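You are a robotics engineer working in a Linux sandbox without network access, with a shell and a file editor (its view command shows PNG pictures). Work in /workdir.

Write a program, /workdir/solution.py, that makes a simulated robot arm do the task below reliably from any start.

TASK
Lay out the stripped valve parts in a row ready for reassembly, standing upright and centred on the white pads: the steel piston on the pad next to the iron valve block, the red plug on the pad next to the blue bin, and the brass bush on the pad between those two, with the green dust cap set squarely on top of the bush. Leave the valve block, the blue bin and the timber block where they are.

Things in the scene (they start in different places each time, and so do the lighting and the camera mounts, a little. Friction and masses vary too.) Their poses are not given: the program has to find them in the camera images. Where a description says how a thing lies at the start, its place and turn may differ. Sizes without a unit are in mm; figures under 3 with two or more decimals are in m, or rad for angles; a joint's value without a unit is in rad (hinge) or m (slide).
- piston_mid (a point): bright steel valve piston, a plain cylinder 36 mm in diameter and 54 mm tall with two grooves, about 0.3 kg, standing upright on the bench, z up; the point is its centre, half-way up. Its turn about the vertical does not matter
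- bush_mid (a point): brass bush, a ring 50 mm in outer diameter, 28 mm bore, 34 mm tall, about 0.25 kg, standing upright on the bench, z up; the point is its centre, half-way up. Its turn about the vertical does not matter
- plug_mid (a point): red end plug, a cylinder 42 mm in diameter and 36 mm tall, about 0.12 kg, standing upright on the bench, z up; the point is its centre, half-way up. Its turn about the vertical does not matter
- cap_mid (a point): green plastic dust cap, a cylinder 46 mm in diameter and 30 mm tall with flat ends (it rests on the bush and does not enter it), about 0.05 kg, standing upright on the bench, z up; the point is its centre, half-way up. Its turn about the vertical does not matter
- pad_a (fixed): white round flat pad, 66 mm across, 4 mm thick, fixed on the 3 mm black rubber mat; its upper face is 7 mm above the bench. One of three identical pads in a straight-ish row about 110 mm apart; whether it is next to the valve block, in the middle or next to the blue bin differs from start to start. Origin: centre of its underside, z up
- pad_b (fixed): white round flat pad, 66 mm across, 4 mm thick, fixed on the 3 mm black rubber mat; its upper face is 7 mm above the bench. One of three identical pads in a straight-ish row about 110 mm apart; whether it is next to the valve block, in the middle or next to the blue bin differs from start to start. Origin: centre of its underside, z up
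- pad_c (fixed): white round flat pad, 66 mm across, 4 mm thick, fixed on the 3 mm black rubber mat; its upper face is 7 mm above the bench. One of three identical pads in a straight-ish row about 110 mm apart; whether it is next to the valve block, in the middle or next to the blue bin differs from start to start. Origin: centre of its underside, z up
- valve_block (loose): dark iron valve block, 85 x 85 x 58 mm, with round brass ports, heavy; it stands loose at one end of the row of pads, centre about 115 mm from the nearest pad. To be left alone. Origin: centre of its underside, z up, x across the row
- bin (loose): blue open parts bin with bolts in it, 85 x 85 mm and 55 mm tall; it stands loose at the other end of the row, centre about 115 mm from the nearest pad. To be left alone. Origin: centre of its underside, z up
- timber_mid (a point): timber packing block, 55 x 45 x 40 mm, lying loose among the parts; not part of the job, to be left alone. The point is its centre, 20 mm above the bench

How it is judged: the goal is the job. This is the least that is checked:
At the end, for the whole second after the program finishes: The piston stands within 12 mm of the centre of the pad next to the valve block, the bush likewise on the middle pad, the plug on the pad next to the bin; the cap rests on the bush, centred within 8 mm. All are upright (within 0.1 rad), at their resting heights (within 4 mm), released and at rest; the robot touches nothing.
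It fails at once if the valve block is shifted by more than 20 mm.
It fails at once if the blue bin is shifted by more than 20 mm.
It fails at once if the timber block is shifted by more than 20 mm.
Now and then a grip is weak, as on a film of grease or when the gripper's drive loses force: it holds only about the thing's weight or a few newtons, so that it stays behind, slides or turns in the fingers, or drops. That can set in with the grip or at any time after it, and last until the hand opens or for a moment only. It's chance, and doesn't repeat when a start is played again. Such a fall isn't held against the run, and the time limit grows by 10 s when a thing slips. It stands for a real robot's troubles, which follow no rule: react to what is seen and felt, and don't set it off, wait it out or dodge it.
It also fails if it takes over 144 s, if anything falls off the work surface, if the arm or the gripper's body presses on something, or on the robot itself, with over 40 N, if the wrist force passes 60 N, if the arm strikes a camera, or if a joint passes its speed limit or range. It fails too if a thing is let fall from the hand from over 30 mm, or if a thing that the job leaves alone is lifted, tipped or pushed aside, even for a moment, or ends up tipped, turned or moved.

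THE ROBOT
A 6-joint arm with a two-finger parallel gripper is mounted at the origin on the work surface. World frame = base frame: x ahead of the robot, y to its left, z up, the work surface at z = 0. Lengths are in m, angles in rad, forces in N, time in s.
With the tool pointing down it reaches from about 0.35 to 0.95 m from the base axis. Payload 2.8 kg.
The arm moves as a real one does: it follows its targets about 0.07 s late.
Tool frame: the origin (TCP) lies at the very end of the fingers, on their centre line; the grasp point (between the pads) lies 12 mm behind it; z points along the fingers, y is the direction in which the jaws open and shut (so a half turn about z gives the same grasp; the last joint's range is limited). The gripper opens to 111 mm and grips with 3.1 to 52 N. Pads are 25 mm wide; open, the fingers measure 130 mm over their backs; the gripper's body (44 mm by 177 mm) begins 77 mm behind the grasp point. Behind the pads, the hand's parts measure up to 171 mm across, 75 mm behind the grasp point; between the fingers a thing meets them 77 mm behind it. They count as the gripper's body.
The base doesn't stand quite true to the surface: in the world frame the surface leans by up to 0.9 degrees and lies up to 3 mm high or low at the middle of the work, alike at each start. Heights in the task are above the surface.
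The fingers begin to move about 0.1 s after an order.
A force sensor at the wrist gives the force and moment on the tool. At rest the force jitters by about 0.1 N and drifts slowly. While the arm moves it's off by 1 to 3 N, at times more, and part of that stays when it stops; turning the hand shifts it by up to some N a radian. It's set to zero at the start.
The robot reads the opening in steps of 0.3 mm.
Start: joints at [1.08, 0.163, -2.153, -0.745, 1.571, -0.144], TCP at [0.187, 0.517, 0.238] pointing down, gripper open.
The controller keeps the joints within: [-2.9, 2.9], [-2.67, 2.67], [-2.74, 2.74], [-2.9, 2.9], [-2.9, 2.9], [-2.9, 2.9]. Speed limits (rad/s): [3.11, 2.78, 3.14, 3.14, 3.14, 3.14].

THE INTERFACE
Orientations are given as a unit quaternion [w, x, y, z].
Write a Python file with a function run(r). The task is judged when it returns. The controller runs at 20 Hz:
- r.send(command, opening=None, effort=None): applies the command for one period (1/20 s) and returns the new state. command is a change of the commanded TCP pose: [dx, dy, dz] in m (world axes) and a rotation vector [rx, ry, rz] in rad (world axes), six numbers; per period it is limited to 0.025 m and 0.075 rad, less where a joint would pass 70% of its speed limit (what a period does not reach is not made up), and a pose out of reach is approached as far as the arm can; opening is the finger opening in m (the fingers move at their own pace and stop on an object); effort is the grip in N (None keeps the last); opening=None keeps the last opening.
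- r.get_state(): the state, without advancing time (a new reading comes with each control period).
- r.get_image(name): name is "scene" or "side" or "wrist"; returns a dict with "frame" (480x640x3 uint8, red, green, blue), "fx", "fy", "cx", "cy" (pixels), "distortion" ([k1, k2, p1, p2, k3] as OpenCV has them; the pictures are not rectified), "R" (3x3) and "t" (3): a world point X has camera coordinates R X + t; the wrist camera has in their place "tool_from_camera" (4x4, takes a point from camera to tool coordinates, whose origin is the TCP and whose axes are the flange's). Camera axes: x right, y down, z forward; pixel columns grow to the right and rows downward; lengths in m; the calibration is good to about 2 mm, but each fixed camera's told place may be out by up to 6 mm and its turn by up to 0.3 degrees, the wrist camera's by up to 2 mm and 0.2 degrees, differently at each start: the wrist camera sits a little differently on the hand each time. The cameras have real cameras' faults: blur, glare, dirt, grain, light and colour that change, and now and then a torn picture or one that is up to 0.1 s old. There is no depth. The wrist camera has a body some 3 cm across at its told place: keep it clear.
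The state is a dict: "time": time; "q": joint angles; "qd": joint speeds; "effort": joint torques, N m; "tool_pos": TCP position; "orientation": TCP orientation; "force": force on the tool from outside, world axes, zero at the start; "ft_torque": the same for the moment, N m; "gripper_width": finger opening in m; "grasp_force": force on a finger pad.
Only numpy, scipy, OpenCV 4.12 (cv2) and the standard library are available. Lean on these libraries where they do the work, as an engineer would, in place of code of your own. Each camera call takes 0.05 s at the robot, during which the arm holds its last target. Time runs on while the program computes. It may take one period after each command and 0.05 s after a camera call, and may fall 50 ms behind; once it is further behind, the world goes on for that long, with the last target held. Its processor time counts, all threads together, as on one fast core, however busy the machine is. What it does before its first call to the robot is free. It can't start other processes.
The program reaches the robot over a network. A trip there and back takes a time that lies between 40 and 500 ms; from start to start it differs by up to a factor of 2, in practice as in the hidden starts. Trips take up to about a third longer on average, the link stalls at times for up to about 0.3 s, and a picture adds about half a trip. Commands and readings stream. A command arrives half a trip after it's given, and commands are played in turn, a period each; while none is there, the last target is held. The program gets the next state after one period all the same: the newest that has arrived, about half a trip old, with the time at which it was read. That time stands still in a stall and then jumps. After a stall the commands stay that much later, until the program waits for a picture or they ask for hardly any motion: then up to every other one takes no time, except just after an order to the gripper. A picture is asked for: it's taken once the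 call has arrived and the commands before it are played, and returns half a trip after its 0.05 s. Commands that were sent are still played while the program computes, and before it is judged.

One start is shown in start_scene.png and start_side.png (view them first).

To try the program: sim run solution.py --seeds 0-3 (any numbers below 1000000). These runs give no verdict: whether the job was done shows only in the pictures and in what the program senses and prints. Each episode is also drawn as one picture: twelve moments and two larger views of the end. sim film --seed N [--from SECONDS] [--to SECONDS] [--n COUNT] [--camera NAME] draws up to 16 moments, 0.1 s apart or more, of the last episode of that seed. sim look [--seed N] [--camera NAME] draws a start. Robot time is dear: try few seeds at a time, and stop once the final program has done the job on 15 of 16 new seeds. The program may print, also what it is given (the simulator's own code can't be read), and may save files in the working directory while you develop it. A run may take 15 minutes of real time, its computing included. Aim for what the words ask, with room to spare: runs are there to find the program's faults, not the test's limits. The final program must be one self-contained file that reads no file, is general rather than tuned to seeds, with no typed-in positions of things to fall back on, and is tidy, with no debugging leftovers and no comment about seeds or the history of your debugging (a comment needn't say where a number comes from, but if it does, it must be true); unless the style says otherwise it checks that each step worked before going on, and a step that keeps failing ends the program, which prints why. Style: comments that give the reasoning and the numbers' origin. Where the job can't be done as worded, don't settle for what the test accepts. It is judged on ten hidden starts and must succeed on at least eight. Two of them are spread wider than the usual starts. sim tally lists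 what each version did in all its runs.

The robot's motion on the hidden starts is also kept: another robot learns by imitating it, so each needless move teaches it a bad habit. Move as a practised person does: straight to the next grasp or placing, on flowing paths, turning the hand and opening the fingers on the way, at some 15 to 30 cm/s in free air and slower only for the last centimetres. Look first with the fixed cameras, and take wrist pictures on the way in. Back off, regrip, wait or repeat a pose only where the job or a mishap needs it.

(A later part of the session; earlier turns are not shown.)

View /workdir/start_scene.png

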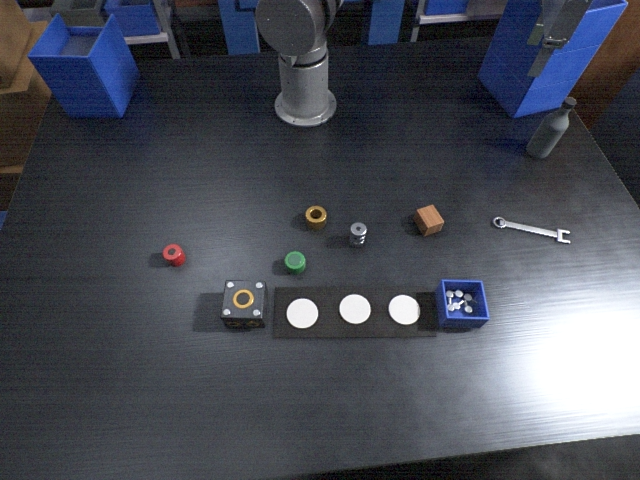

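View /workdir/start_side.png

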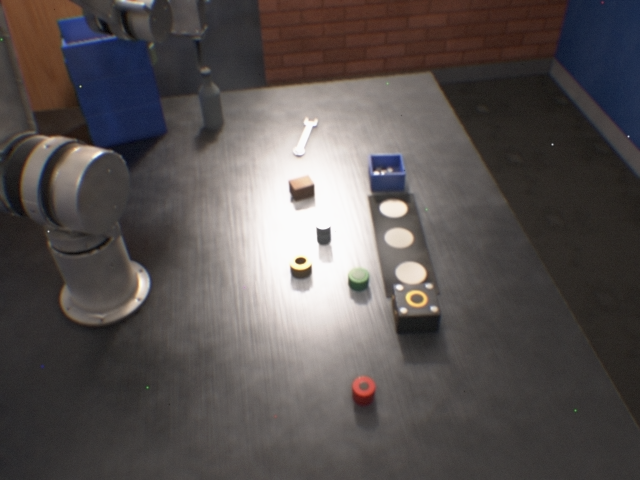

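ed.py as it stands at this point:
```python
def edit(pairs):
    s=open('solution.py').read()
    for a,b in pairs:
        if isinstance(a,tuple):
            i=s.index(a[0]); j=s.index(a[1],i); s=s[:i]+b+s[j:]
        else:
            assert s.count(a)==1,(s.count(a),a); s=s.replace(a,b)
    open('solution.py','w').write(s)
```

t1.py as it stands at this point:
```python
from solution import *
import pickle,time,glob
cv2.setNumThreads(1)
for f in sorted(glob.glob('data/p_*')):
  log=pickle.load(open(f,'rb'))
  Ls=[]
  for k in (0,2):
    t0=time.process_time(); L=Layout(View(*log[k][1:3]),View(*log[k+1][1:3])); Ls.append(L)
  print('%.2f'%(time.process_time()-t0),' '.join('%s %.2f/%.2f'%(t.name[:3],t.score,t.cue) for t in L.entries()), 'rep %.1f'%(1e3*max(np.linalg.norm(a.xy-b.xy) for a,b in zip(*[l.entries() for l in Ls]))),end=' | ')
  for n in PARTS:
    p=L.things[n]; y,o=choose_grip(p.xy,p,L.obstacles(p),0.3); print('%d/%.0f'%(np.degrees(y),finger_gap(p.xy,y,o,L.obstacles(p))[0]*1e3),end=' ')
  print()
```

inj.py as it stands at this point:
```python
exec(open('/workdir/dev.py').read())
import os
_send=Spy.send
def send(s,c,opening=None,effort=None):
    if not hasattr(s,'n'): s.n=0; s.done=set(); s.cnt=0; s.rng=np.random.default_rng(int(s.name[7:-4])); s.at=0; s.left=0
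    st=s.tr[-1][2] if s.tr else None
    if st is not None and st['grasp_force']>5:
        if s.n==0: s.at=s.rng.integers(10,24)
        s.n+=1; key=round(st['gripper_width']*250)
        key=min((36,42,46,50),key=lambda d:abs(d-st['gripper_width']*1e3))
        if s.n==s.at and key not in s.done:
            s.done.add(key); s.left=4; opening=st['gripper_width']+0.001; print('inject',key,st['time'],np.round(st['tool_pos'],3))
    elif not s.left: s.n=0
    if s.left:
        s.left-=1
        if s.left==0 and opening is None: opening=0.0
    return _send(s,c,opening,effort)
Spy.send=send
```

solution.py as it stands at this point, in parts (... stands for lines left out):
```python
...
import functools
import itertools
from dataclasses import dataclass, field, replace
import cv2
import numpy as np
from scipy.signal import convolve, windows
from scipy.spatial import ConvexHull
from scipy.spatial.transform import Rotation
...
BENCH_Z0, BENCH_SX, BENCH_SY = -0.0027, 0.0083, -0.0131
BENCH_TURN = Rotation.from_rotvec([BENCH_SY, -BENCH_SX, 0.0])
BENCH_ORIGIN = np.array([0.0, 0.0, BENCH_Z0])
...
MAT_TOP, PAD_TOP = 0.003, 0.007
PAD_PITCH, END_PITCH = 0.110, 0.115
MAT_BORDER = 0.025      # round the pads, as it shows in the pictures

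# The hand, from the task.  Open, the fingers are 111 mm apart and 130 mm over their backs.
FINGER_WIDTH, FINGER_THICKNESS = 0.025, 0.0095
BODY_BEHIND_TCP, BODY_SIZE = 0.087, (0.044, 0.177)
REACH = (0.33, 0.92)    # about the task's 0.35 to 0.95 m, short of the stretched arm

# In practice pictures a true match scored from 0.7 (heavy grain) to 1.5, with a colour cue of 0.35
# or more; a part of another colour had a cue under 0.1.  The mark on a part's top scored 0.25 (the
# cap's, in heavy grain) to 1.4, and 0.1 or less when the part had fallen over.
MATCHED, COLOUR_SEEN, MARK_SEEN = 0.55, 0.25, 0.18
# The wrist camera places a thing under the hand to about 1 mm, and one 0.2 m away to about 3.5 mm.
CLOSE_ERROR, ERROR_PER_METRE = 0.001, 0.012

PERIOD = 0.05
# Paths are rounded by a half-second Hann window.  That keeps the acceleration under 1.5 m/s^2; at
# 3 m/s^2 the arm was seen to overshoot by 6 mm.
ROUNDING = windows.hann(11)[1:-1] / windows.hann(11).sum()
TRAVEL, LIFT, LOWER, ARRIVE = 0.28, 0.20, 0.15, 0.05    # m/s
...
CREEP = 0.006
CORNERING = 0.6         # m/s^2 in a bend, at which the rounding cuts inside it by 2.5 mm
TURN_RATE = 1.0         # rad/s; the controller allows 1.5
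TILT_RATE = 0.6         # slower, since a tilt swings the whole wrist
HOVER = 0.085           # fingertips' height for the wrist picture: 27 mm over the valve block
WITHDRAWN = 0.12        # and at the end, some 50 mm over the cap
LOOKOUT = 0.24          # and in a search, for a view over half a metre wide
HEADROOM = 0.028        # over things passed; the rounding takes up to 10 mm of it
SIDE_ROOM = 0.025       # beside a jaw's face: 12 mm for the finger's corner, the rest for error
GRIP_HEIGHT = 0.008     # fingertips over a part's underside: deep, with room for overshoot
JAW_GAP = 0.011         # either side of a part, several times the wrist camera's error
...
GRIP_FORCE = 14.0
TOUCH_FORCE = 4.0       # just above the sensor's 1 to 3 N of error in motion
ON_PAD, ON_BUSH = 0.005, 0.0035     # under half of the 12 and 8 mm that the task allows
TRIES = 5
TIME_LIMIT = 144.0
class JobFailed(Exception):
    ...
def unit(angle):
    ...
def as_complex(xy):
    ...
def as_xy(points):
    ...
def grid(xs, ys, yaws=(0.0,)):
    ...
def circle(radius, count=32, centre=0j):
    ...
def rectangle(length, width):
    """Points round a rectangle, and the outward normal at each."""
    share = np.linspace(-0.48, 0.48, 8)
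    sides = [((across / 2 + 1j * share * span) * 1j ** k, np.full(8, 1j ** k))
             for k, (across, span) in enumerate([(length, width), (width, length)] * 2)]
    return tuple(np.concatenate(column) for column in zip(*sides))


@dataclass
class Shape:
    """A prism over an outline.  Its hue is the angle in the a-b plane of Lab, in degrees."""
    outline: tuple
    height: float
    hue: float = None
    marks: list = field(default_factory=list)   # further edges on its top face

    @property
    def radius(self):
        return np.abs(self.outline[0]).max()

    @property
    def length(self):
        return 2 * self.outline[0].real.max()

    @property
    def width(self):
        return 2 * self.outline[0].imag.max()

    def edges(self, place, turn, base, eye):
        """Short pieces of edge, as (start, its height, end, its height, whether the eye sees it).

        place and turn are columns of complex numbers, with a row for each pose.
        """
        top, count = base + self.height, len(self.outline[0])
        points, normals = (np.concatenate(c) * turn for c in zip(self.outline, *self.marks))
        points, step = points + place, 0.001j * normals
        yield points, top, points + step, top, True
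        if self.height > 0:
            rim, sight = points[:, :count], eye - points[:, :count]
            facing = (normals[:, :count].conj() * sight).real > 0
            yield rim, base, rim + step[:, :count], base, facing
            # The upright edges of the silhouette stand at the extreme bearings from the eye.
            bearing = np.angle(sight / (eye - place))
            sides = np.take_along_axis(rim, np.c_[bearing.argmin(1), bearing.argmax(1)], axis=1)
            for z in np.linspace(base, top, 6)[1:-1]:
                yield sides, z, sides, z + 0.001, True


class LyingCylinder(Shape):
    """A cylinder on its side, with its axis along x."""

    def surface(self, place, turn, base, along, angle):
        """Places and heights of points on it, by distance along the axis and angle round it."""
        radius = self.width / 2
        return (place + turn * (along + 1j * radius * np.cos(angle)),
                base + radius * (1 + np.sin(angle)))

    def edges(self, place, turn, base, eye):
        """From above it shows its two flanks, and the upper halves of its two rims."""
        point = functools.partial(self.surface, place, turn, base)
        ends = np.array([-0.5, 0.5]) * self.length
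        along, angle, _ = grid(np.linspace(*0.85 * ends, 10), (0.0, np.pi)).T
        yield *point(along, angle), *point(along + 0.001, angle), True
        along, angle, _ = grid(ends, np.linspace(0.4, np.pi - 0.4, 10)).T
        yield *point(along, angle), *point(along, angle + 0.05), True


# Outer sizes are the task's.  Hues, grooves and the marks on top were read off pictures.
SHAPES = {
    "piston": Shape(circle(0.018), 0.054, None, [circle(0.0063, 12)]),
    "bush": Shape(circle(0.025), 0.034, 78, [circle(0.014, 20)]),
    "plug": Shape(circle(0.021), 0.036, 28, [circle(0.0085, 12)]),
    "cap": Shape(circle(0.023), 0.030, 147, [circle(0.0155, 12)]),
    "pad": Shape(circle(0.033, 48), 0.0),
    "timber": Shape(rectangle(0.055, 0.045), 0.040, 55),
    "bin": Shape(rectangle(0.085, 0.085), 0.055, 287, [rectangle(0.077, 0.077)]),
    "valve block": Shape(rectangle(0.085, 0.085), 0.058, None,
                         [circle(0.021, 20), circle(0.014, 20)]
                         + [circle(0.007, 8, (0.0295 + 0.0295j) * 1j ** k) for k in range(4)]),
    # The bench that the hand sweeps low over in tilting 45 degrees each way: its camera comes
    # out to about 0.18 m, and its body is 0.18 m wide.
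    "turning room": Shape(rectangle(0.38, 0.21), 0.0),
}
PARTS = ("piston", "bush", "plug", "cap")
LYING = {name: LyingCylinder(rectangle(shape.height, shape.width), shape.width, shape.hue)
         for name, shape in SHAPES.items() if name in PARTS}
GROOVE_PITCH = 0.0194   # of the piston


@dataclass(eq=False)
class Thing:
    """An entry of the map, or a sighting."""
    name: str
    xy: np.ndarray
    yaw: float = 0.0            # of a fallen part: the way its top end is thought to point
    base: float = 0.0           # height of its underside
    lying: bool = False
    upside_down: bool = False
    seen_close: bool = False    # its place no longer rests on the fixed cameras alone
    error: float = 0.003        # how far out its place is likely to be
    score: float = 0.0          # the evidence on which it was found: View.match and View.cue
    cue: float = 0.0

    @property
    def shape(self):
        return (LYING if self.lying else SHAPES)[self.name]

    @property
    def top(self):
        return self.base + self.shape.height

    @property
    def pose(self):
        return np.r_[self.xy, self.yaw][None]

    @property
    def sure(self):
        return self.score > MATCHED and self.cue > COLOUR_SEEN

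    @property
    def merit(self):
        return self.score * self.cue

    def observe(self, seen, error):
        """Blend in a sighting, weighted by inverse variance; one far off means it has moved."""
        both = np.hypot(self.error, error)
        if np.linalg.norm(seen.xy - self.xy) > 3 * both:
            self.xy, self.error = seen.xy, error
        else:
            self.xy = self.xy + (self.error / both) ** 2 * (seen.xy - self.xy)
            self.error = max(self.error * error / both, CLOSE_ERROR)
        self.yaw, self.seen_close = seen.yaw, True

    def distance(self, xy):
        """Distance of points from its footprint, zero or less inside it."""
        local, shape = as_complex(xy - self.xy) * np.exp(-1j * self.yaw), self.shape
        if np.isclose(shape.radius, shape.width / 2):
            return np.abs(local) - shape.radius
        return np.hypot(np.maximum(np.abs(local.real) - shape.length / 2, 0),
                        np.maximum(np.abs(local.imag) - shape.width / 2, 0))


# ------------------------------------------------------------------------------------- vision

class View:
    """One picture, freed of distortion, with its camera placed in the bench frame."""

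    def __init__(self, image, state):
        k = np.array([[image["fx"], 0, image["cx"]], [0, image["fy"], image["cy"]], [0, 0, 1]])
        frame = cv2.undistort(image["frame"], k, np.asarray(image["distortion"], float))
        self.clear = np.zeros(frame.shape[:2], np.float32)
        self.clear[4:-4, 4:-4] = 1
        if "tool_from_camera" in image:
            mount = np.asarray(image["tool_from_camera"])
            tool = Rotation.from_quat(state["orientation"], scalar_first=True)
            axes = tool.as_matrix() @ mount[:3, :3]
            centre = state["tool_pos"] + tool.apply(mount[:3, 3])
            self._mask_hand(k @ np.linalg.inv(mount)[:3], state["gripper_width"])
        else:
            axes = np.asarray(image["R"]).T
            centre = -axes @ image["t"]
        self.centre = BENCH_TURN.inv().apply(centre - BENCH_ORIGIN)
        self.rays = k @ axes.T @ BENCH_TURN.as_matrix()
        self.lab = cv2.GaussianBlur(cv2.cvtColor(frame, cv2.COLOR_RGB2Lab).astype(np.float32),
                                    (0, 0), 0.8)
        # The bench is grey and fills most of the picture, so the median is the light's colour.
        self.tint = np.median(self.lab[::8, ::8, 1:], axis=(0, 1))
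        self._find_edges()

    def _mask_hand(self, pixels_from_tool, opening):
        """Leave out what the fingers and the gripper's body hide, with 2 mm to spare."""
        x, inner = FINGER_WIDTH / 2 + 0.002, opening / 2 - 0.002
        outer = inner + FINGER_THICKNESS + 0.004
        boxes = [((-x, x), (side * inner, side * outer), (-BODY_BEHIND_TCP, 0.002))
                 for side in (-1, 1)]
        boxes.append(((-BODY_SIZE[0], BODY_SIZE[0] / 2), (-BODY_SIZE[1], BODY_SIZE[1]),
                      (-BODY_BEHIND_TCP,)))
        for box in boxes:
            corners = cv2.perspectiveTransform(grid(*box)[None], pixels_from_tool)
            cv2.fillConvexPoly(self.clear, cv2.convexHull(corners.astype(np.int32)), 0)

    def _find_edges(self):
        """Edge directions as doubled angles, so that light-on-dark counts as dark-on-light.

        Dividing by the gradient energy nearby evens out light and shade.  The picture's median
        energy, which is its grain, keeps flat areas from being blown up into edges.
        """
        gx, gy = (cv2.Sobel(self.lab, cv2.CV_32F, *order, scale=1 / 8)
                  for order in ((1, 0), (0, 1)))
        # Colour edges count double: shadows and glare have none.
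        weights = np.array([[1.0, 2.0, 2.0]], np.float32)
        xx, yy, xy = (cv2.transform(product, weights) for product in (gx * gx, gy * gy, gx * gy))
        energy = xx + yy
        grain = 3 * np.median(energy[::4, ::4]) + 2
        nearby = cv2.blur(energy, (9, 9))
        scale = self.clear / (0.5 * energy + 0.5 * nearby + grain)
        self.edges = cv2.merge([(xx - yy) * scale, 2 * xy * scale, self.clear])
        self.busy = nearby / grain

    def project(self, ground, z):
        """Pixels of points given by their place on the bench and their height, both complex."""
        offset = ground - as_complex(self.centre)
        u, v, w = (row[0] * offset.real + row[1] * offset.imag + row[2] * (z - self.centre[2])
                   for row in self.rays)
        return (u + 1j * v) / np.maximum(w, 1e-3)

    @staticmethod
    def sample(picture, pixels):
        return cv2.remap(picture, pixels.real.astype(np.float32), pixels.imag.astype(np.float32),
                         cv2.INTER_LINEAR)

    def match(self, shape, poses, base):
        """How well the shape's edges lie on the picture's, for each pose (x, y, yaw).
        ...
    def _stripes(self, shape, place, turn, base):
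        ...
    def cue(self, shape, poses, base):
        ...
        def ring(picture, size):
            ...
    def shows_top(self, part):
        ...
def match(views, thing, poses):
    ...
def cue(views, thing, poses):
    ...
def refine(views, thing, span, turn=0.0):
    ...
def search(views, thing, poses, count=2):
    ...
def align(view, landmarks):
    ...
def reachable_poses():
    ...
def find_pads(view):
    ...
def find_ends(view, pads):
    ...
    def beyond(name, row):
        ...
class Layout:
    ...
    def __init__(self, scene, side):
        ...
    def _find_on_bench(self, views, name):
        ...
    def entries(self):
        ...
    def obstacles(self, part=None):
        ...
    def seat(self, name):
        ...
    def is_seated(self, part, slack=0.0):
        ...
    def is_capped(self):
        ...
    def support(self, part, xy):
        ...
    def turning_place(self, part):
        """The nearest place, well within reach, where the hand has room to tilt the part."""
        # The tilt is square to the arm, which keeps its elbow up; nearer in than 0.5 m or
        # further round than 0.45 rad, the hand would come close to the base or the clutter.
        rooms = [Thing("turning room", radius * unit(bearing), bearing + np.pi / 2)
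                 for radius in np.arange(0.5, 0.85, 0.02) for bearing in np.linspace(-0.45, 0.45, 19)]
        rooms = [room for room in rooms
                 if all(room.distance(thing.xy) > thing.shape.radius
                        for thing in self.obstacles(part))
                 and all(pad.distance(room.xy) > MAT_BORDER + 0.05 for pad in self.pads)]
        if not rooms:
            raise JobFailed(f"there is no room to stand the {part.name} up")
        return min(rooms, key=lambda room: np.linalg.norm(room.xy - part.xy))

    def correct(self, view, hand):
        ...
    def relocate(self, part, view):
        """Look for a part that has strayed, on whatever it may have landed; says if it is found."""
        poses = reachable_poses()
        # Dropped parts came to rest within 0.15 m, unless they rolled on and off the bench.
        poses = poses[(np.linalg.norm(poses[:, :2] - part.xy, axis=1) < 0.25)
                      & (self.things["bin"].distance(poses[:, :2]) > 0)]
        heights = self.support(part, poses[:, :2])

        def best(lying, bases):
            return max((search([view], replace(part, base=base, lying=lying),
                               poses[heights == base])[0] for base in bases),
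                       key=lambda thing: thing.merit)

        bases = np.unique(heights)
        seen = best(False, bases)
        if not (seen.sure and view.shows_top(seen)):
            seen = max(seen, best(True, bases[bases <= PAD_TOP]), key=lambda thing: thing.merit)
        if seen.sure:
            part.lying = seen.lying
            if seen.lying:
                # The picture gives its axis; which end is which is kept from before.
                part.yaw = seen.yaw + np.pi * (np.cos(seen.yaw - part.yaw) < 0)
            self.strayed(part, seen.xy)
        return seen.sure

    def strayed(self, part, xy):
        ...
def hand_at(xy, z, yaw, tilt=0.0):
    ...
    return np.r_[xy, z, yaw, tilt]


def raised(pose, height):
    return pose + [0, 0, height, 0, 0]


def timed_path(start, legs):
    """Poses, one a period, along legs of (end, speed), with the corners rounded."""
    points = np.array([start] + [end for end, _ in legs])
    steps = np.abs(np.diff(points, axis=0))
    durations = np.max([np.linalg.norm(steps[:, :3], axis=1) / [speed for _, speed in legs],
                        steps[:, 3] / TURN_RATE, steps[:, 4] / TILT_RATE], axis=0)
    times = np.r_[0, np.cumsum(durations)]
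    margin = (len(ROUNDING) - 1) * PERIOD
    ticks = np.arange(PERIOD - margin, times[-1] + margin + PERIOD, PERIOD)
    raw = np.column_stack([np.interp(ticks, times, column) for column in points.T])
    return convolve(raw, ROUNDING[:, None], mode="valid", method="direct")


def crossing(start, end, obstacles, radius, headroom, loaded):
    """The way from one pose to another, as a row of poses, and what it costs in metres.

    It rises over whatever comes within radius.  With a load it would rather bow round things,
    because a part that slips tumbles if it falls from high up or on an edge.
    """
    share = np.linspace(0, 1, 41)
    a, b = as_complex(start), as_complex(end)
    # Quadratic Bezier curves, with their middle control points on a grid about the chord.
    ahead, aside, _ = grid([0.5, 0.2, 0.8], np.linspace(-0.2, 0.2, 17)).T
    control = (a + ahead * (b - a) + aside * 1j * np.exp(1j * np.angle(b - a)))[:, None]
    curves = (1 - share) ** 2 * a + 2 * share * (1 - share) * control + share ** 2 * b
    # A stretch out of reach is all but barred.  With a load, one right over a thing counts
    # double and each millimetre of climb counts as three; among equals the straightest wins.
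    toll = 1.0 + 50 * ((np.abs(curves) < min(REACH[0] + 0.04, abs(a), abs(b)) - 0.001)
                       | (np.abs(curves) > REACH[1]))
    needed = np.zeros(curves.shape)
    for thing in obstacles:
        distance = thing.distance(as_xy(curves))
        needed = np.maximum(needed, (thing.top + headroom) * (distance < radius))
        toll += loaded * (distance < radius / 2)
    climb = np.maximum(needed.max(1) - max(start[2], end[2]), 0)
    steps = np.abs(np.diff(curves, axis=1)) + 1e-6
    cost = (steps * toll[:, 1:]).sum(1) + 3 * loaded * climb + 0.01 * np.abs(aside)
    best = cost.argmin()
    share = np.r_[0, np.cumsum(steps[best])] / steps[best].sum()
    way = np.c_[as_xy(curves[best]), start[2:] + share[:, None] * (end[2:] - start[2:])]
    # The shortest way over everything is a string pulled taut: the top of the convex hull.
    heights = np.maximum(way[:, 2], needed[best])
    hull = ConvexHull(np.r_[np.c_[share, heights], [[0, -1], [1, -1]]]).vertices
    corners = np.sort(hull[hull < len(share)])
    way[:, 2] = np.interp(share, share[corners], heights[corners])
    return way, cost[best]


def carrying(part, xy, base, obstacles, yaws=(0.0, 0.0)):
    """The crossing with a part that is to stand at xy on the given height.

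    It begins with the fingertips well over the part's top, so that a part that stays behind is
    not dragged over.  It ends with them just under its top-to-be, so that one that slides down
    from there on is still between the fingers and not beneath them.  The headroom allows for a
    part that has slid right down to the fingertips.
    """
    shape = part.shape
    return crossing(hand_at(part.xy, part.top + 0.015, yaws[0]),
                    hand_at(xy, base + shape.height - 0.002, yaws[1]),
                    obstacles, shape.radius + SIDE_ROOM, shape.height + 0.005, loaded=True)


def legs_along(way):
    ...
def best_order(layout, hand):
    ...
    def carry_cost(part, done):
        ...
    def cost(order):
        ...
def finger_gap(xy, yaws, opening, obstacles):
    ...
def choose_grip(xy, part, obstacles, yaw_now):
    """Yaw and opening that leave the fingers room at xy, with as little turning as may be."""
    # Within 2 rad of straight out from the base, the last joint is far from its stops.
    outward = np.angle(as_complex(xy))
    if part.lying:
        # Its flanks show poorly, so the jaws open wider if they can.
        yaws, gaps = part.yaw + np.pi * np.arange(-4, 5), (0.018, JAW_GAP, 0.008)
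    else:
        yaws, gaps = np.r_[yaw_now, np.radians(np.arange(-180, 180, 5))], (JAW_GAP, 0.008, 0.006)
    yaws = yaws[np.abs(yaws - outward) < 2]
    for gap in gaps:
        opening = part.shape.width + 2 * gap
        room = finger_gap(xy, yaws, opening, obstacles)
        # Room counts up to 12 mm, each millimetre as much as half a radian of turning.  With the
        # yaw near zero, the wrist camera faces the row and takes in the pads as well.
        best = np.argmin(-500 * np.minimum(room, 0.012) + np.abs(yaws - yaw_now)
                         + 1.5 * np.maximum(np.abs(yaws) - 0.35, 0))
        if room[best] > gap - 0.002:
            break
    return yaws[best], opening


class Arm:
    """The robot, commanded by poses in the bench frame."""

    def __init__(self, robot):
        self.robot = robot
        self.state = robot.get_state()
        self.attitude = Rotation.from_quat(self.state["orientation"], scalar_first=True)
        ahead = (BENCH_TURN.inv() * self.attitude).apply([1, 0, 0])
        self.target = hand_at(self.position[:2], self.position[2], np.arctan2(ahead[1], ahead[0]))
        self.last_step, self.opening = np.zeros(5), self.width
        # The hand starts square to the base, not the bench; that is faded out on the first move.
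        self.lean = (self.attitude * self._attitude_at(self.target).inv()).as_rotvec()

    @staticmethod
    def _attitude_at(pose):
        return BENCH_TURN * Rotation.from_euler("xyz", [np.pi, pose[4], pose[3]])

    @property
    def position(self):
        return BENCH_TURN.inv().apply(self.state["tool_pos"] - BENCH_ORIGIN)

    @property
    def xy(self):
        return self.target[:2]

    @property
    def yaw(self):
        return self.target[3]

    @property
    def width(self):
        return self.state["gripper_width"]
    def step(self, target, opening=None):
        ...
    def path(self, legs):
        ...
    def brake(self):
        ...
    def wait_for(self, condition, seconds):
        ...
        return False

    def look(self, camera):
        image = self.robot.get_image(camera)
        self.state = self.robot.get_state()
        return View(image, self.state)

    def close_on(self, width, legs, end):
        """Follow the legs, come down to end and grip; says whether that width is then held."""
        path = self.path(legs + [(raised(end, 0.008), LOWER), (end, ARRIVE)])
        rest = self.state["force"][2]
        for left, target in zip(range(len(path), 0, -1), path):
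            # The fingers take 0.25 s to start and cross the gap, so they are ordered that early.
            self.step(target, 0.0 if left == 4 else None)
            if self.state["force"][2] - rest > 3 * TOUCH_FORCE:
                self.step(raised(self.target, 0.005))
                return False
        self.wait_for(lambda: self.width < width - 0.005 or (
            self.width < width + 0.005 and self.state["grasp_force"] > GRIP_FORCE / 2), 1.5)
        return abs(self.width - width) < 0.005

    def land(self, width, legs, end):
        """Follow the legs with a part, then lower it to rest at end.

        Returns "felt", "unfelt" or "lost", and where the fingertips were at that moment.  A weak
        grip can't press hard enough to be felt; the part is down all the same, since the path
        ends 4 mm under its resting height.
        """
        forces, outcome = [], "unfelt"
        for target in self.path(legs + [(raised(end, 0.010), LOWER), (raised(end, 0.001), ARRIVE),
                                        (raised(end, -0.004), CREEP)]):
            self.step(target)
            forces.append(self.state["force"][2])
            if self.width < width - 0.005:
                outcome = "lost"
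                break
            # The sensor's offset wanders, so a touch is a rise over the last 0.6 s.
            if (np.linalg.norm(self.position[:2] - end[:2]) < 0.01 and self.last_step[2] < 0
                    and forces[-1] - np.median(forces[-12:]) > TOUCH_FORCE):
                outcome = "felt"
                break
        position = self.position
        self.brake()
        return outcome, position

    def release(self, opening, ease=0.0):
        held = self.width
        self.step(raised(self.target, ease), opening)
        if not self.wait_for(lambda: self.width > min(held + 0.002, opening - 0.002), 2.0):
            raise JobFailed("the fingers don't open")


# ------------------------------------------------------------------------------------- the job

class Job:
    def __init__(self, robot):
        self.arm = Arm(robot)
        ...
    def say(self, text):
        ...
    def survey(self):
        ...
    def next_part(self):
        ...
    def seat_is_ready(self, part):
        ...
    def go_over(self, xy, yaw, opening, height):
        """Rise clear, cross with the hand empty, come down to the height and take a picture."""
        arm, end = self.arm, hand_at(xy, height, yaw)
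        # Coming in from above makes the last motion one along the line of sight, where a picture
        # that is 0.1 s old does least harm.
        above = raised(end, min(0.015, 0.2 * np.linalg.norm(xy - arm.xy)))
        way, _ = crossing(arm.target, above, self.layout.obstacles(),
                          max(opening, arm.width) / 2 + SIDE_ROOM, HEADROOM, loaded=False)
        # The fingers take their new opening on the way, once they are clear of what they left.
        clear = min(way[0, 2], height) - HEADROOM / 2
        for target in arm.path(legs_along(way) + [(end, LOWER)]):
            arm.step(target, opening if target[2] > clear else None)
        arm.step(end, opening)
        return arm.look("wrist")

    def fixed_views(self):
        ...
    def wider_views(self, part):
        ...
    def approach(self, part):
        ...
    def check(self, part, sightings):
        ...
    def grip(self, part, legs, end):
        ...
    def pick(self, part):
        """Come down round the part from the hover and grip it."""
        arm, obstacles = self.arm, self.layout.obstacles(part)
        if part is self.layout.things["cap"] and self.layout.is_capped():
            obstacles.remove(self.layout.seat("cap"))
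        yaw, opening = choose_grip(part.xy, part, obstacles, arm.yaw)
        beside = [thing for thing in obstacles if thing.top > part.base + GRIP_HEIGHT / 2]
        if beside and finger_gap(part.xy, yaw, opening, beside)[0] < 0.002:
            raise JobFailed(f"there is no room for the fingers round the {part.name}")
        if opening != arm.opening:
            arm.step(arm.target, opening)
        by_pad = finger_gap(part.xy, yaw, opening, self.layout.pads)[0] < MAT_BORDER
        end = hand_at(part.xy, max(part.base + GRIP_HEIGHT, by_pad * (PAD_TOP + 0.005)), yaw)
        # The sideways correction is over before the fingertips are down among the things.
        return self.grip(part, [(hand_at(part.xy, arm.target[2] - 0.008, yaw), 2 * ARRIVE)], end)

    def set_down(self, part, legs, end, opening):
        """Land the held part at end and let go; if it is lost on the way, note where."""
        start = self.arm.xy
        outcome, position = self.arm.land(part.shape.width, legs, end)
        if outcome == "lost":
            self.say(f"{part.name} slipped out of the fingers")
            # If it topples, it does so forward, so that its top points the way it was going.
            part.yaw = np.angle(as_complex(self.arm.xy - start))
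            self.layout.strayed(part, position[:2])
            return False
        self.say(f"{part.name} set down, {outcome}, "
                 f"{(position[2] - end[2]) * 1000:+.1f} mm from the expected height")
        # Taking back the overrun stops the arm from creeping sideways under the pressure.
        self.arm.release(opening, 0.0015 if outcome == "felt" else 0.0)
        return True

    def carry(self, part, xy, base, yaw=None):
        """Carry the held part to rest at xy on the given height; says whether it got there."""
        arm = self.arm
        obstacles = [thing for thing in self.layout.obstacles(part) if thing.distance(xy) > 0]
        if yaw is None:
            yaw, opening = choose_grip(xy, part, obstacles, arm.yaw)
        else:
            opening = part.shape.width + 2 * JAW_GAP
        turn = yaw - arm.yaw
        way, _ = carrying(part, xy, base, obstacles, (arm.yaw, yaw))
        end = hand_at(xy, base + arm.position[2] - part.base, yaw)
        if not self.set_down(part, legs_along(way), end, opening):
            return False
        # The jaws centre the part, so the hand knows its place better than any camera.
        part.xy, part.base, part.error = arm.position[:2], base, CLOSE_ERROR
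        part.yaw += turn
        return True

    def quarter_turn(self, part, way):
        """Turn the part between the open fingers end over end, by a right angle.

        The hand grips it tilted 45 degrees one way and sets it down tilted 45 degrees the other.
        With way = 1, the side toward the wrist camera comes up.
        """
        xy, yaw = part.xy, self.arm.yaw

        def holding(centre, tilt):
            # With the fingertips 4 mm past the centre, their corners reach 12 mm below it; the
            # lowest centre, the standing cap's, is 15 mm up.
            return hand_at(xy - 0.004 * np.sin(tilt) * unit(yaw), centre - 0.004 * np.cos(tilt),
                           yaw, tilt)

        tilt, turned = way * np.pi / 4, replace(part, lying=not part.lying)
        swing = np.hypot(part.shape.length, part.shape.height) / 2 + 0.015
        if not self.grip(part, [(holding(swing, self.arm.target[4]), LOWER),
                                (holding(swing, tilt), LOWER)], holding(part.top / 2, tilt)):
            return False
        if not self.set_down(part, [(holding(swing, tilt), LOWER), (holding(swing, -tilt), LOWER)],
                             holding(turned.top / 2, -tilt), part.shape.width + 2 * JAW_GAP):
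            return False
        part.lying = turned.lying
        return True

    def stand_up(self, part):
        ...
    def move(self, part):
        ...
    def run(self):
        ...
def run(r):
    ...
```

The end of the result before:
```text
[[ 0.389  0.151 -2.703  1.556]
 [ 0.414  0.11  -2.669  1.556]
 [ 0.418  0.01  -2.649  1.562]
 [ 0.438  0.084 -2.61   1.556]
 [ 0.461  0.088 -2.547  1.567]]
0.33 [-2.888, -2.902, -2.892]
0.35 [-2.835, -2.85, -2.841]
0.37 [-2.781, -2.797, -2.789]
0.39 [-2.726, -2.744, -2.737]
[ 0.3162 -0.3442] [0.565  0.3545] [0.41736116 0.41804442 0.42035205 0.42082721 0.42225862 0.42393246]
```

```bash
cd /workdir; python3 - <<'E'
import pickle,numpy as np
from ed import edit
from solution import *
ims,tr=pickle.load(open('data/r_88657305.pkl','rb'))
# tool length: the wrist point keeps a fixed sideways offset from the arm's plane
A=[];b=[]
for _,_,s in tr:
    n=np.array([-np.sin(s['q'][0]),np.cos(s['q'][0]),0]); z=Rotation.from_quat(s['orientation'],scalar_first=True).apply([0,0,1])
    A.append([n@z,1]); b.append(n@s['tool_pos'])
print('wrist to TCP, offset',np.linalg.lstsq(np.array(A),b,rcond=None)[0])
edit([
("REACH = (0.33, 0.92)    # about the task's 0.35 to 0.95 m, short of the stretched arm\n",
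'''REACH = (0.33, 0.92)    # about the task's 0.35 to 0.95 m, short of the stretched arm
# From the joint readings: with the hand upright and low, the elbow meets its stop 0.39 m from the
# base, and the wrist's axis lies WRIST_LENGTH behind the fingertips.
UPRIGHT_REACH, WRIST_LENGTH = 0.41, 0.33
'''),
("min(REACH[0] + 0.04, abs(a)","min(UPRIGHT_REACH, abs(a)"),
("def timed_path(",'''def reaching_tilt(xy, yaw):
    """The tilt that keeps the wrist far enough out when the fingertips are near the base."""
    short = max(UPRIGHT_REACH - np.linalg.norm(xy), 0)
    outward = np.cos(yaw - np.angle(as_complex(xy)))
    return np.clip(short / WRIST_LENGTH / max(outward, 0.5), 0, 0.35)


def timed_path('''),
("obstacles, yaws=(0.0, 0.0)):","obstacles, yaws=(0.0, 0.0), tilt=0.0):"),
("0.015, yaws[0]),","0.015, yaws[0], tilt),"),("0.002, yaws[1]),","0.002, yaws[1], tilt),"),
('''    # Within 2 rad of straight out from the base, the last joint is far from its stops.
    outward = np.angle(as_complex(xy))
''',''),
("    yaws = yaws[np.abs(yaws - outward) < 2]\n",'''    # Within 2 rad of straight out from the base, the last joint is far from its stops.  Near the
    # base the hand has to face outward, for its tilt to be of use.
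    near_base = np.linalg.norm(xy) < UPRIGHT_REACH - 0.005 and not part.lying
    yaws = yaws[np.abs(yaws - np.angle(as_complex(xy))) < (0.9 if near_base else 2.0)]
'''),
(("        self.attitude = Rotation.from_quat(self.state","    @staticmethod\n    def _attitude_at"),'''        self.last_step, self.opening = np.zeros(5), self.width
        self._adopt_pose(0.0)

    def _adopt_pose(self, tilt):
        """Take the pose that the robot reports for the target."""
        self.attitude = Rotation.from_quat(self.state["orientation"], scalar_first=True)
        ahead = (BENCH_TURN.inv() * self.attitude).apply([1, 0, 0])
        self.target = np.r_[self.position, np.arctan2(ahead[1], ahead[0]), tilt]
        # What that leaves of its attitude (at the start, the bench's lean) is faded out later.
        self.lean = (self.attitude * self._attitude_at(self.target).inv()).as_rotvec()

'''),
('''    @property
    def width(self):
        return self.state''','''    @property
    def tilt(self):
        return self.target[4]

    @property
    def lag(self):
        return np.linalg.norm(self.position - self.target[:3])

    @property
    def width(self):
        return self.state'''),
("    def close_on(",'''    def look_from_rest(self):
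        """A wrist picture, taken again if the arm had not come to rest at its target."""
        view = self.look("wrist")
        if self.lag < 0.006:
            return view
        # It swings after a stall of the link; if it stays off, a command was cut short.
        if not self.wait_for(lambda: self.lag < 0.003, 1.0):
            self._adopt_pose(self.tilt)
        return self.look("wrist")

    def close_on('''),
("hand_at(xy, height, yaw)\n","hand_at(xy, height, yaw, reaching_tilt(xy, yaw))\n"),
('''        return arm.look("wrist")

    def fixed''','''        return arm.look_from_rest()

    def fixed'''),
('''        end = hand_at(part.xy, max(part.base + GRIP_HEIGHT, by_pad * (PAD_TOP + 0.005)), yaw)
''','''        tilt = reaching_tilt(part.xy, yaw)
        end = hand_at(part.xy, max(part.base + GRIP_HEIGHT, by_pad * (PAD_TOP + 0.005))
                      + np.sin(tilt) * FINGER_WIDTH / 2, yaw, tilt)
'''),
('''        return self.grip(part, [(hand_at(part.xy, arm.target[2] - 0.008, yaw), 2 * ARRIVE)], end)
''','''        over = hand_at(part.xy, arm.target[2] - 0.008, yaw, tilt)
        return self.grip(part, [(over, 2 * ARRIVE)], end)
'''),
("        way, _ = carrying(part, xy, base, obstacles, (arm.yaw, yaw))\n","        # The hand keeps the tilt that it gripped with, so that the part stays upright.\n        way, _ = carrying(part, xy, base, obstacles, (arm.yaw, yaw), arm.tilt)\n"),
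("- part.base, yaw)","- part.base, yaw, arm.tilt)"),
("holding(swing, self.arm.target[4])","holding(swing, self.arm.tilt)"),
("If it topples, it does so forward, so that its top points the way it was going.","If it topples, its top is likeliest to point the way it was going."),
])
E
cat > near.py <<'E'
exec(open('/workdir/dev.py').read())
_jr=Job.run
def jr(self):
    # test set-up: first put two parts near the base
    for p,xy in ((self.layout.things['piston'],np.array([.33,.13])),(self.layout.things['cap'],np.array([.36,-.12]))):
        self.approach(p); a=self.arm; yaw=np.arctan2(xy[1],xy[0]); t=reaching_tilt(xy,yaw)
        self.grip(p,[(hand_at(p.xy,.075,yaw,t),.1)],hand_at(p.xy,.011,yaw,t)); self.carry(p,xy,0.0,yaw)
    self.go_over(np.array([.5,.1]),.3,.08,.15); self.cap_start=self.layout.things['cap'].xy
    _jr(self)
Job.run=jr
E
sim run near.py --seeds 12; python3 -c "
import pickle,numpy as np
ims,tr=pickle.load(open('data/r_114539312.pkl','rb')); print(min(t[2]['q'][2] for t in tr),min(t[2]['tool_pos'][2] for t in tr),[(i[0],round(i[2]['time'],1)) for i in ims])"
```

```text
wrist to TCP, offset [0.23188 0.07914]
seed 12: ran (43.87 s, 0.54 s of it while the program computed)
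  peaks (forces smoothed over 0.04 s; joint_speed as a share of its limit): {'wrist_N': 28.86, 'joint_speed': 0.44}
  printed:
    data/r_114539312.pkl
      8.3 s  piston set down, felt, -0.0 mm from the expected height
     14.5 s  cap set down, felt, -0.1 mm from the expected height
     21.0 s  plug set down, felt, -0.0 mm from the expected height
     23.6 s  plug seen in place, 2.1 mm off centre
     27.8 s  piston set down, felt, -0.0 mm from the expected height
     30.2 s  piston seen in place, 3.1 mm off centre
     34.1 s  bush set down, felt, -0.1 mm from the expected height
     37.1 s  bush seen in place, 2.7 mm off centre
     40.9 s  cap set down, felt, +0.0 mm from the expected height
     42.5 s  cap seen in place, 2.5 mm off centre
     42.5 s  done
seed 12 drawn, picture: /workdir/pics/film_49_12.png
1 run
-2.733736286127834 0.008062983147367945 [('scene', 0.1), ('side', 0.4), ('wrist', 4.2), ('wrist', 10.6), ('wrist', 16.9), ('wrist', 17.9), ('wrist', 23.5), ('scene', 23.6), ('wrist', 30.0), ('scene', 30.2), ('wrist', 36.9), ('scene', 37.1), ('wrist', 42.5)]
```

```bash
cd /workdir; python3 - <<'E'
import pickle,numpy as np,glob
from ed import edit
from solution import *
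M=[]
for f in glob.glob('data/r_*'):
    ims,tr=pickle.load(open(f,'rb')); F=np.array([t[2]['force'][2] for t in tr]); G=np.array([t[2]['grasp_force'] for t in tr]); Z=np.array([t[2]['tool_pos'][2] for t in tr])
    M+=[F[i]-np.median(F[i-11:i+1]) for i in range(20,len(tr)-9) if G[i-14:i+9].min()>10 and Z[i]-Z[i:i+9].min()>.006]
print(len(M),np.sort(M)[-8:].round(1))
H={}
for f in glob.glob('data/p_*'):
    log=pickle.load(open(f,'rb')); v=View(*log[0][1:3]); L=Layout(v,View(*log[1][1:3]))
    for t in L.things.values():
        if t.shape.hue: H.setdefault(t.name,[]).append(np.degrees(np.angle(as_complex(v.sample(v.lab,v.project((as_complex(t.xy)+circle(.375*t.shape.width,6)[0])[None],.8*t.top))[0,:,1:]-v.tint).mean()))%360)
print({k:(round(np.median(h)),round(min(h)),round(max(h))) for k,h in H.items()})
edit([("WRIST_LENGTH = 0.41, 0.33","WRIST_LENGTH = 0.41, 0.232"),
(("    def land(self","    def release("),'''    def land(self, width, legs, end):
        """Follow the legs with a part, then lower it to rest at end.

        Returns "felt", "unfelt" or "lost", and where the fingertips were at that moment.  A weak
        grip can't press hard enough to be felt; the part is down all the same, since the path
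        ends 4 mm under its resting height.
        """
        descent = [(raised(end, 0.010), LOWER), (raised(end, 0.001), ARRIVE),
                   (raised(end, -0.004), CREEP)]
        path, forces = list(self.path(legs + descent)), []
        while path:
            self.step(path.pop(0))
            position = self.position
            if self.width < width - 0.005:
                self.brake()
                return "lost", position
            # The sensor's offset wanders, so a touch is a rise over the last 0.6 s.
            forces.append(self.state["force"][2])
            free, early = np.median(forces[-12:]), position[2] > end[2] + 0.008
            if (np.linalg.norm(position[:2] - end[:2]) < 0.01 and self.last_step[2] < 0
                    and forces[-1] - free > TOUCH_FORCE * (2 if early else 1)):
                self.brake()
                # Early, it is a part that has slid down or just a jolt, and only the first lasts.
                if not (early and self.wait_for(
                        lambda: self.state["force"][2] - free < TOUCH_FORCE / 2, 0.4)):
                    return "felt", position
                path = list(self.path([leg for leg in descent[:-1] if leg[0][2] < self.target[2]]
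                                      + descent[-1:]))
        return "unfelt", self.position

'''),
("scored from 0.7 (heavy grain) to 1.5, with a colour cue of 0.35\n# or more; a part","scored from 0.6 (a lying piston) to 1.5, with a colour cue of\n# 0.35 or more; a part"),
("# The wrist camera places a thing under the hand to about 1 mm, and one 0.2 m away to about 3.5 mm.","# Wrist sightings scatter by about 1 mm under the hand, and by about 3.5 mm at 0.2 m from it."),
("        # Dropped parts came to rest within 0.15 m, unless they rolled on and off the bench.\n","        # It is seldom far from where it fell, and a wider search meets more that looks like it.\n"),
('''        # The tilt is square to the arm, which keeps its elbow up; nearer in than 0.5 m or
        # further round than 0.45 rad, the hand would come close to the base or the clutter.
        rooms = [Thing("turning room", radius * unit(bearing), bearing + np.pi / 2)
                 for radius in np.arange(0.5, 0.85, 0.02) for bearing in np.linspace(-0.45, 0.45, 19)]
''','''        # The tilt is square to the arm, which keeps the wrist's joints off the bench.  The
        # places lie well inside the reach and away from the clutter at the bench's sides.
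        rooms = [Thing("turning room", radius * unit(bearing), bearing + np.pi / 2)
                 for radius, bearing, _ in grid(np.arange(0.5, 0.85, 0.02),
                                                np.linspace(-0.45, 0.45, 19))]
'''),
])
E
awk 'length>100{print FILENAME": "FNR": "length}' solution.py; python3 -m pyflakes solution.py 2>/dev/null; sed -n 18,75p solution.py; wc -l solution.py
```

```text
1035 [1.9 1.9 2.1 2.2 2.3 2.4 2.7 2.7]
{'bin': (288, 281, 294), 'cap': (146, 135, 154), 'plug': (29, 26, 32), 'bush': (85, 75, 105), 'timber': (66, 56, 90)}
solution.py: 41: 104
from scipy.spatial import ConvexHull
from scipy.spatial.transform import Rotation

# The bench in the base frame is z = z0 + sx * x + sy * y, alike at each start.  The figures come
# from touching it with the fingertips at three places; they amount to a lean of 0.89 degrees.
BENCH_Z0, BENCH_SX, BENCH_SY = -0.0027, 0.0083, -0.0131
BENCH_TURN = Rotation.from_rotvec([BENCH_SY, -BENCH_SX, 0.0])
BENCH_ORIGIN = np.array([0.0, 0.0, BENCH_Z0])

# The row, from the task.
MAT_TOP, PAD_TOP = 0.003, 0.007
PAD_PITCH, END_PITCH = 0.110, 0.115
MAT_BORDER = 0.025      # round the pads, as it shows in the pictures

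# The hand, from the task.  Open, the fingers are 111 mm apart and 130 mm over their backs.
FINGER_WIDTH, FINGER_THICKNESS = 0.025, 0.0095
BODY_BEHIND_TCP, BODY_SIZE = 0.087, (0.044, 0.177)
REACH = (0.33, 0.92)    # about the task's 0.35 to 0.95 m, short of the stretched arm
# From the joint readings: with the hand upright and low, the elbow meets its stop 0.39 m from the
# base, and the wrist's axis lies WRIST_LENGTH behind the fingertips.
UPRIGHT_REACH, WRIST_LENGTH = 0.41, 0.232

# In practice pictures a true match scored from 0.6 (a lying piston) to 1.5, with a colour cue of
# 0.35 or more; a part of another colour had a cue under 0.1.  The mark on a part's top scored 0.25 (the
# cap's, in heavy grain) to 1.4, and 0.1 or less when the part had fallen over.
MATCHED, COLOUR_SEEN, MARK_SEEN = 0.55, 0.25, 0.18
# Wrist sightings scatter by about 1 mm under the hand, and by about 3.5 mm at 0.2 m from it.
CLOSE_ERROR, ERROR_PER_METRE = 0.001, 0.012

PERIOD = 0.05
# Paths are rounded by a half-second Hann window.  That keeps the acceleration under 1.5 m/s^2; at
# 3 m/s^2 the arm was seen to overshoot by 6 mm.
ROUNDING = windows.hann(11)[1:-1] / windows.hann(11).sum()
TRAVEL, LIFT, LOWER, ARRIVE = 0.28, 0.20, 0.15, 0.05    # m/s
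# Contact stiffens by some 25 N a millimetre and is acted on 0.2 s late, so a part is landed at a
# speed that overruns by only about a millimetre.
CREEP = 0.006
CORNERING = 0.6         # m/s^2 in a bend, at which the rounding cuts inside it by 2.5 mm
TURN_RATE = 1.0         # rad/s; the controller allows 1.5
TILT_RATE = 0.6         # slower, since a tilt swings the whole wrist

HOVER = 0.085           # fingertips' height for the wrist picture: 27 mm over the valve block
WITHDRAWN = 0.12        # and at the end, some 50 mm over the cap
LOOKOUT = 0.24          # and in a search, for a view over half a metre wide
HEADROOM = 0.028        # over things passed; the rounding takes up to 10 mm of it
SIDE_ROOM = 0.025       # beside a jaw's face: 12 mm for the finger's corner, the rest for error
GRIP_HEIGHT = 0.008     # fingertips over a part's underside: deep, with room for overshoot
JAW_GAP = 0.011         # either side of a part, several times the wrist camera's error
# Ample for the piston's 3 N, yet a part that lands early slides in the fingers at 15 to 30 N, well
# short of the wrist's limit of 60 N.
GRIP_FORCE = 14.0
TOUCH_FORCE = 4.0       # just above the sensor's 1 to 3 N of error in motion
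ON_PAD, ON_BUSH = 0.005, 0.0035     # under half of the 12 and 8 mm that the task allows
TRIES = 5
TIME_LIMIT = 144.0


class JobFailed(Exception):
1145 solution.py
```

```bash
cd /workdir; python3 - <<'E'
from ed import edit
edit([("0.034, 78,","0.034, 85,"),("0.036, 28,","0.036, 29,"),("0.030, 147,","0.030, 146,"),("0.040, 55)","0.040, 66)"),("0.055, 287,","0.055, 288,"),
('''The mark on a part's top scored 0.25 (the
# cap's, in heavy grain) to 1.4, and''','''The mark on a part's top scored
# from 0.25 (the cap's, in heavy grain) to 1.4, and''')])
E
python3 t1.py | cut -c1-160; awk 'length>100' solution.py; sim run solution.py --seeds 100-107 | grep -v drawn
```

```text
0.75 pad 1.46/0.97 pad 1.41/0.99 pad 1.44/0.99 val 0.91/0.72 bin 0.92/0.87 cap 1.03/0.91 plu 1.15/0.94 bus 1.10/0.84 tim 0.96/0.66 pis 1.04/0.85 rep 0.3 | 17/54
0.80 pad 1.48/0.99 pad 1.51/0.99 pad 1.50/0.98 val 0.96/0.85 bin 0.87/0.72 cap 0.95/0.91 plu 1.11/0.96 bus 0.99/0.87 tim 0.94/0.90 pis 0.84/0.80 rep 1.4 | 17/19
0.66 pad 1.53/0.98 pad 1.52/0.98 pad 1.50/0.98 val 0.85/0.93 bin 0.89/0.69 cap 1.03/0.90 plu 1.14/0.97 bus 1.00/0.91 tim 1.04/0.89 pis 0.82/0.84 rep 0.2 | 17/98
0.77 pad 1.48/0.99 pad 1.43/0.99 pad 1.44/0.99 val 1.01/0.82 bin 0.95/0.89 cap 0.77/0.53 plu 0.99/0.75 bus 1.04/0.74 tim 0.86/0.79 pis 1.06/0.72 rep 0.3 | 17/13
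0.79 pad 1.14/0.97 pad 1.20/0.97 pad 1.15/0.97 val 0.73/0.48 bin 0.76/0.78 cap 0.91/0.87 plu 0.96/0.93 bus 1.05/0.54 tim 0.85/0.68 pis 0.88/0.79 rep 2.4 | 17/50
0.83 pad 1.28/0.99 pad 1.29/0.98 pad 1.33/0.99 val 0.83/0.62 bin 0.79/0.94 cap 0.99/0.95 plu 0.93/0.87 bus 1.04/0.69 tim 0.86/0.84 pis 0.82/0.83 rep 0.8 | 17/10
0.74 pad 1.43/0.99 pad 1.39/0.98 pad 1.43/0.99 val 1.00/0.91 bin 0.91/0.64 cap 0.97/0.91 plu 1.18/0.95 bus 1.13/0.90 tim 1.02/0.76 pis 0.96/0.78 rep 0.3 | 17/50
0.75 pad 1.43/0.93 pad 1.42/0.83 pad 1.38/0.80 val 1.00/0.91 bin 0.93/0.57 cap 0.99/0.84 plu 1.10/0.94 bus 1.08/0.86 tim 0.83/0.78 pis 0.93/0.77 rep 0.5 | 17/46
0.71 pad 1.44/0.97 pad 1.43/0.96 pad 1.40/0.98 val 1.01/0.96 bin 0.91/0.46 cap 0.96/0.90 plu 1.02/0.94 bus 1.12/0.75 tim 0.86/0.63 pis 1.00/0.84 rep 0.4 | 17/33
0.76 pad 1.53/0.96 pad 1.55/0.99 pad 1.53/0.99 val 1.00/0.87 bin 0.92/0.73 cap 1.03/0.89 plu 0.98/0.73 bus 0.92/0.77 tim 0.87/0.73 pis 1.01/0.66 rep 0.0 | 17/18
0.76 pad 1.53/0.99 pad 1.52/0.99 pad 1.51/0.97 val 1.01/0.95 bin 0.91/0.58 cap 0.97/0.88 plu 1.00/0.72 bus 1.00/0.79 tim 0.96/0.80 pis 1.04/0.76 rep 0.4 | 17/63
0.69 pad 1.53/1.00 pad 1.54/0.99 pad 1.51/0.99 val 0.96/0.90 bin 0.95/0.68 cap 0.85/0.76 plu 1.02/0.78 bus 1.10/0.90 tim 0.88/0.68 pis 0.96/0.91 rep 0.2 | 17/38
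0.74 pad 1.54/0.99 pad 1.54/0.99 pad 1.51/0.99 val 0.96/0.91 bin 0.90/0.75 cap 0.91/0.76 plu 0.96/0.70 bus 1.14/0.86 tim 0.87/0.56 pis 1.05/0.79 rep 0.1 | 17/31
0.74 pad 1.52/1.00 pad 1.50/1.00 pad 1.50/0.99 val 1.04/0.90 bin 0.90/0.65 cap 0.96/0.88 plu 1.10/0.96 bus 1.15/0.91 tim 0.93/0.85 pis 1.01/0.82 rep 0.0 | 17/25
0.68 pad 1.52/0.99 pad 1.50/0.99 pad 1.49/0.99 val 0.97/0.96 bin 0.94/0.62 cap 1.03/0.94 plu 0.94/0.86 bus 1.14/0.91 tim 0.89/0.71 pis 1.01/0.86 rep 0.4 | 17/42
0.75 pad 1.53/0.97 pad 1.55/0.97 pad 1.54/0.97 val 0.90/0.87 bin 0.85/0.54 cap 0.90/0.67 plu 1.05/0.88 bus 1.02/0.61 tim 0.89/0.65 pis 0.93/0.85 rep 0.1 | 17/89
0.80 pad 1.50/0.95 pad 1.52/0.94 pad 1.49/0.97 val 0.94/0.92 bin 0.95/0.90 cap 0.93/0.88 plu 1.15/0.98 bus 1.10/0.91 tim 1.01/0.87 pis 0.97/0.93 rep 0.0 | 17/57
0.67 pad 1.48/0.99 pad 1.48/0.99 pad 1.51/0.99 val 0.96/0.86 bin 0.96/0.92 cap 0.85/0.66 plu 1.00/0.84 bus 1.10/0.96 tim 0.92/0.88 pis 0.82/0.89 rep 0.7 | 17/92
0.67 pad 1.49/0.99 pad 1.50/0.99 pad 1.47/0.99 val 1.02/0.81 bin 0.87/0.81 cap 0.95/0.84 plu 0.95/0.71 bus 1.03/0.83 tim 0.88/0.81 pis 1.08/0.70 rep 0.3 | 17/31
0.69 pad 1.48/0.99 pad 1.50/0.99 pad 1.48/1.00 val 0.97/0.86 bin 0.77/0.65 cap 0.94/0.92 plu 1.11/0.97 bus 1.03/0.92 tim 0.81/0.86 pis 0.94/0.83 rep 0.3 | 17/42
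seed 100: ran (25.67 s, 0.46 s of it while the program computed)
  peaks (forces smoothed over 0.04 s; joint_speed as a share of its limit): {'wrist_N': 15.59, 'joint_speed': 0.27}
  printed:
      7.2 s  plug set down, felt, -0.0 mm from the expected height
      9.5 s  plug seen in place, 1.1 mm off centre
     12.6 s  bush set down, felt, -0.1 mm from the expected height
     14.5 s  bush seen in place, 3.5 mm off centre
     17.1 s  cap set down, felt, -0.0 mm from the expected height
     19.4 s  cap seen in place, 1.9 mm off centre
     22.8 s  piston set down, felt, -0.1 mm from the expected height
     24.3 s  piston seen in place, 1.6 mm off centre
     24.3 s  done
seed 101: ran (26.49 s, 0.45 s of it while the program computed)
  peaks (forces smoothed over 0.04 s; joint_speed as a share of its limit): {'wrist_N': 14.29, 'joint_speed': 0.3}
  printed:
      7.1 s  piston set down, felt, -0.0 mm from the expected height
      9.4 s  piston seen in place, 1.9 mm off centre
     12.3 s  bush set down, felt, -0.0 mm from the expected height
     15.0 s  bush seen in place, 1.2 mm off centre
     18.3 s  cap set down, felt, +0.0 mm from the expected height
     20.6 s  cap seen in place, 1.5 mm off centre
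     23.7 s  plug set down, felt, -0.1 mm from the expected height
     25.2 s  plug seen in place, 3.4 mm off centre
     25.2 s  done
seed 102: ran (26.97 s, 0.4 s of it while the program computed)
  peaks (forces smoothed over 0.04 s; joint_speed as a share of its limit): {'wrist_N': 11.88, 'joint_speed': 0.26}
  printed:
      6.7 s  piston set down, felt, -0.0 mm from the expected height
     10.0 s  piston seen in place, 2.2 mm off centre
     13.9 s  bush set down, felt, -0.4 mm from the expected height
     16.0 s  bush seen in place, 3.0 mm off centre
     18.9 s  plug set down, felt, -0.1 mm from the expected height
     20.9 s  plug seen in place, 3.4 mm off centre
     24.4 s  cap set down, felt, -0.1 mm from the expected height
     25.6 s  cap seen in place, 3.3 mm off centre
     25.6 s  done
seed 103: ran (28.99 s, 0.42 s of it while the program computed)
  peaks (forces smoothed over 0.04 s; joint_speed as a share of its limit): {'wrist_N': 22.76, 'joint_speed': 0.33}
  printed:
      7.2 s  bush set down, felt, +0.0 mm from the expected height
      9.9 s  bush seen in place, 0.2 mm off centre
     12.8 s  cap set down, felt, +3.8 mm from the expected height
     15.0 s  cap seen in place, 1.7 mm off centre
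     19.0 s  plug set down, unfelt, -1.5 mm from the expected height
     21.8 s  plug seen in place, 0.7 mm off centre
     26.0 s  piston set down, felt, -0.0 mm from the expected height
     27.6 s  piston seen in place, 3.1 mm off centre
     27.6 s  done
seed 104: ran (25.29 s, 0.44 s of it while the program computed)
  peaks (forces smoothed over 0.04 s; joint_speed as a share of its limit): {'wrist_N': 11.78, 'joint_speed': 0.26}
  printed:
      6.8 s  plug set down, felt, -0.0 mm from the expected height
      8.6 s  plug seen in place, 1.4 mm off centre
     12.3 s  piston set down, felt, -0.0 mm from the expected height
     14.1 s  piston seen in place, 3.4 mm off centre
     17.0 s  bush set down, felt, -0.1 mm from the expected height
     19.4 s  bush seen in place, 2.5 mm off centre
     22.5 s  cap set down, felt, -0.1 mm from the expected height
     23.9 s  cap seen in place, 0.9 mm off centre
     23.9 s  done
seed 105: ran (26.5 s, 0.41 s of it while the program computed)
  peaks (forces smoothed over 0.04 s; joint_speed as a share of its limit): {'wrist_N': 15.91, 'joint_speed': 0.26}
  printed:
      6.8 s  bush set down, felt, -0.1 mm from the expected height
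      9.0 s  bush seen in place, 3.8 mm off centre
     12.5 s  piston set down, felt, -0.0 mm from the expected height
     14.8 s  piston seen in place, 5.2 mm off centre
     18.6 s  plug set down, felt, -0.0 mm from the expected height
     20.4 s  plug seen in place, 0.6 mm off centre
     23.5 s  cap set down, felt, -0.2 mm from the expected height
     25.1 s  cap seen in place, 0.8 mm off centre
     25.1 s  done
seed 106: ran (28.37 s, 0.41 s of it while the program computed)
  peaks (forces smoothed over 0.04 s; joint_speed as a share of its limit): {'wrist_N': 25.41, 'joint_speed': 0.29}
  printed:
      7.6 s  piston set down, felt, +5.2 mm from the expected height
     10.2 s  piston seen in place, 2.9 mm off centre
     13.7 s  plug set down, felt, -0.0 mm from the expected height
     16.2 s  plug seen in place, 1.9 mm off centre
     20.6 s  bush set down, felt, -0.0 mm from the expected height
     22.8 s  bush seen in place, 2.4 mm off centre
     25.6 s  cap set down, felt, -0.0 mm from the expected height
     27.0 s  cap seen in place, 1.5 mm off centre
     27.0 s  done
seed 107: ran (28.99 s, 0.4 s of it while the program computed)
  peaks (forces smoothed over 0.04 s; joint_speed as a share of its limit): {'wrist_N': 12.56, 'joint_speed': 0.37}
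  printed:
      7.0 s  bush set down, felt, -0.1 mm from the expected height
     10.0 s  bush seen in place, 1.4 mm off centre
     14.0 s  piston set down, felt, -0.0 mm from the expected height
     16.7 s  piston seen in place, 1.8 mm off centre
     20.4 s  cap set down, felt, -0.0 mm from the expected height
     22.5 s  cap seen in place, 3.3 mm off centre
     26.0 s  plug set down, felt, -0.1 mm from the expected height
     27.6 s  plug seen in place, 2.6 mm off centre
     27.6 s  done
8 run
```

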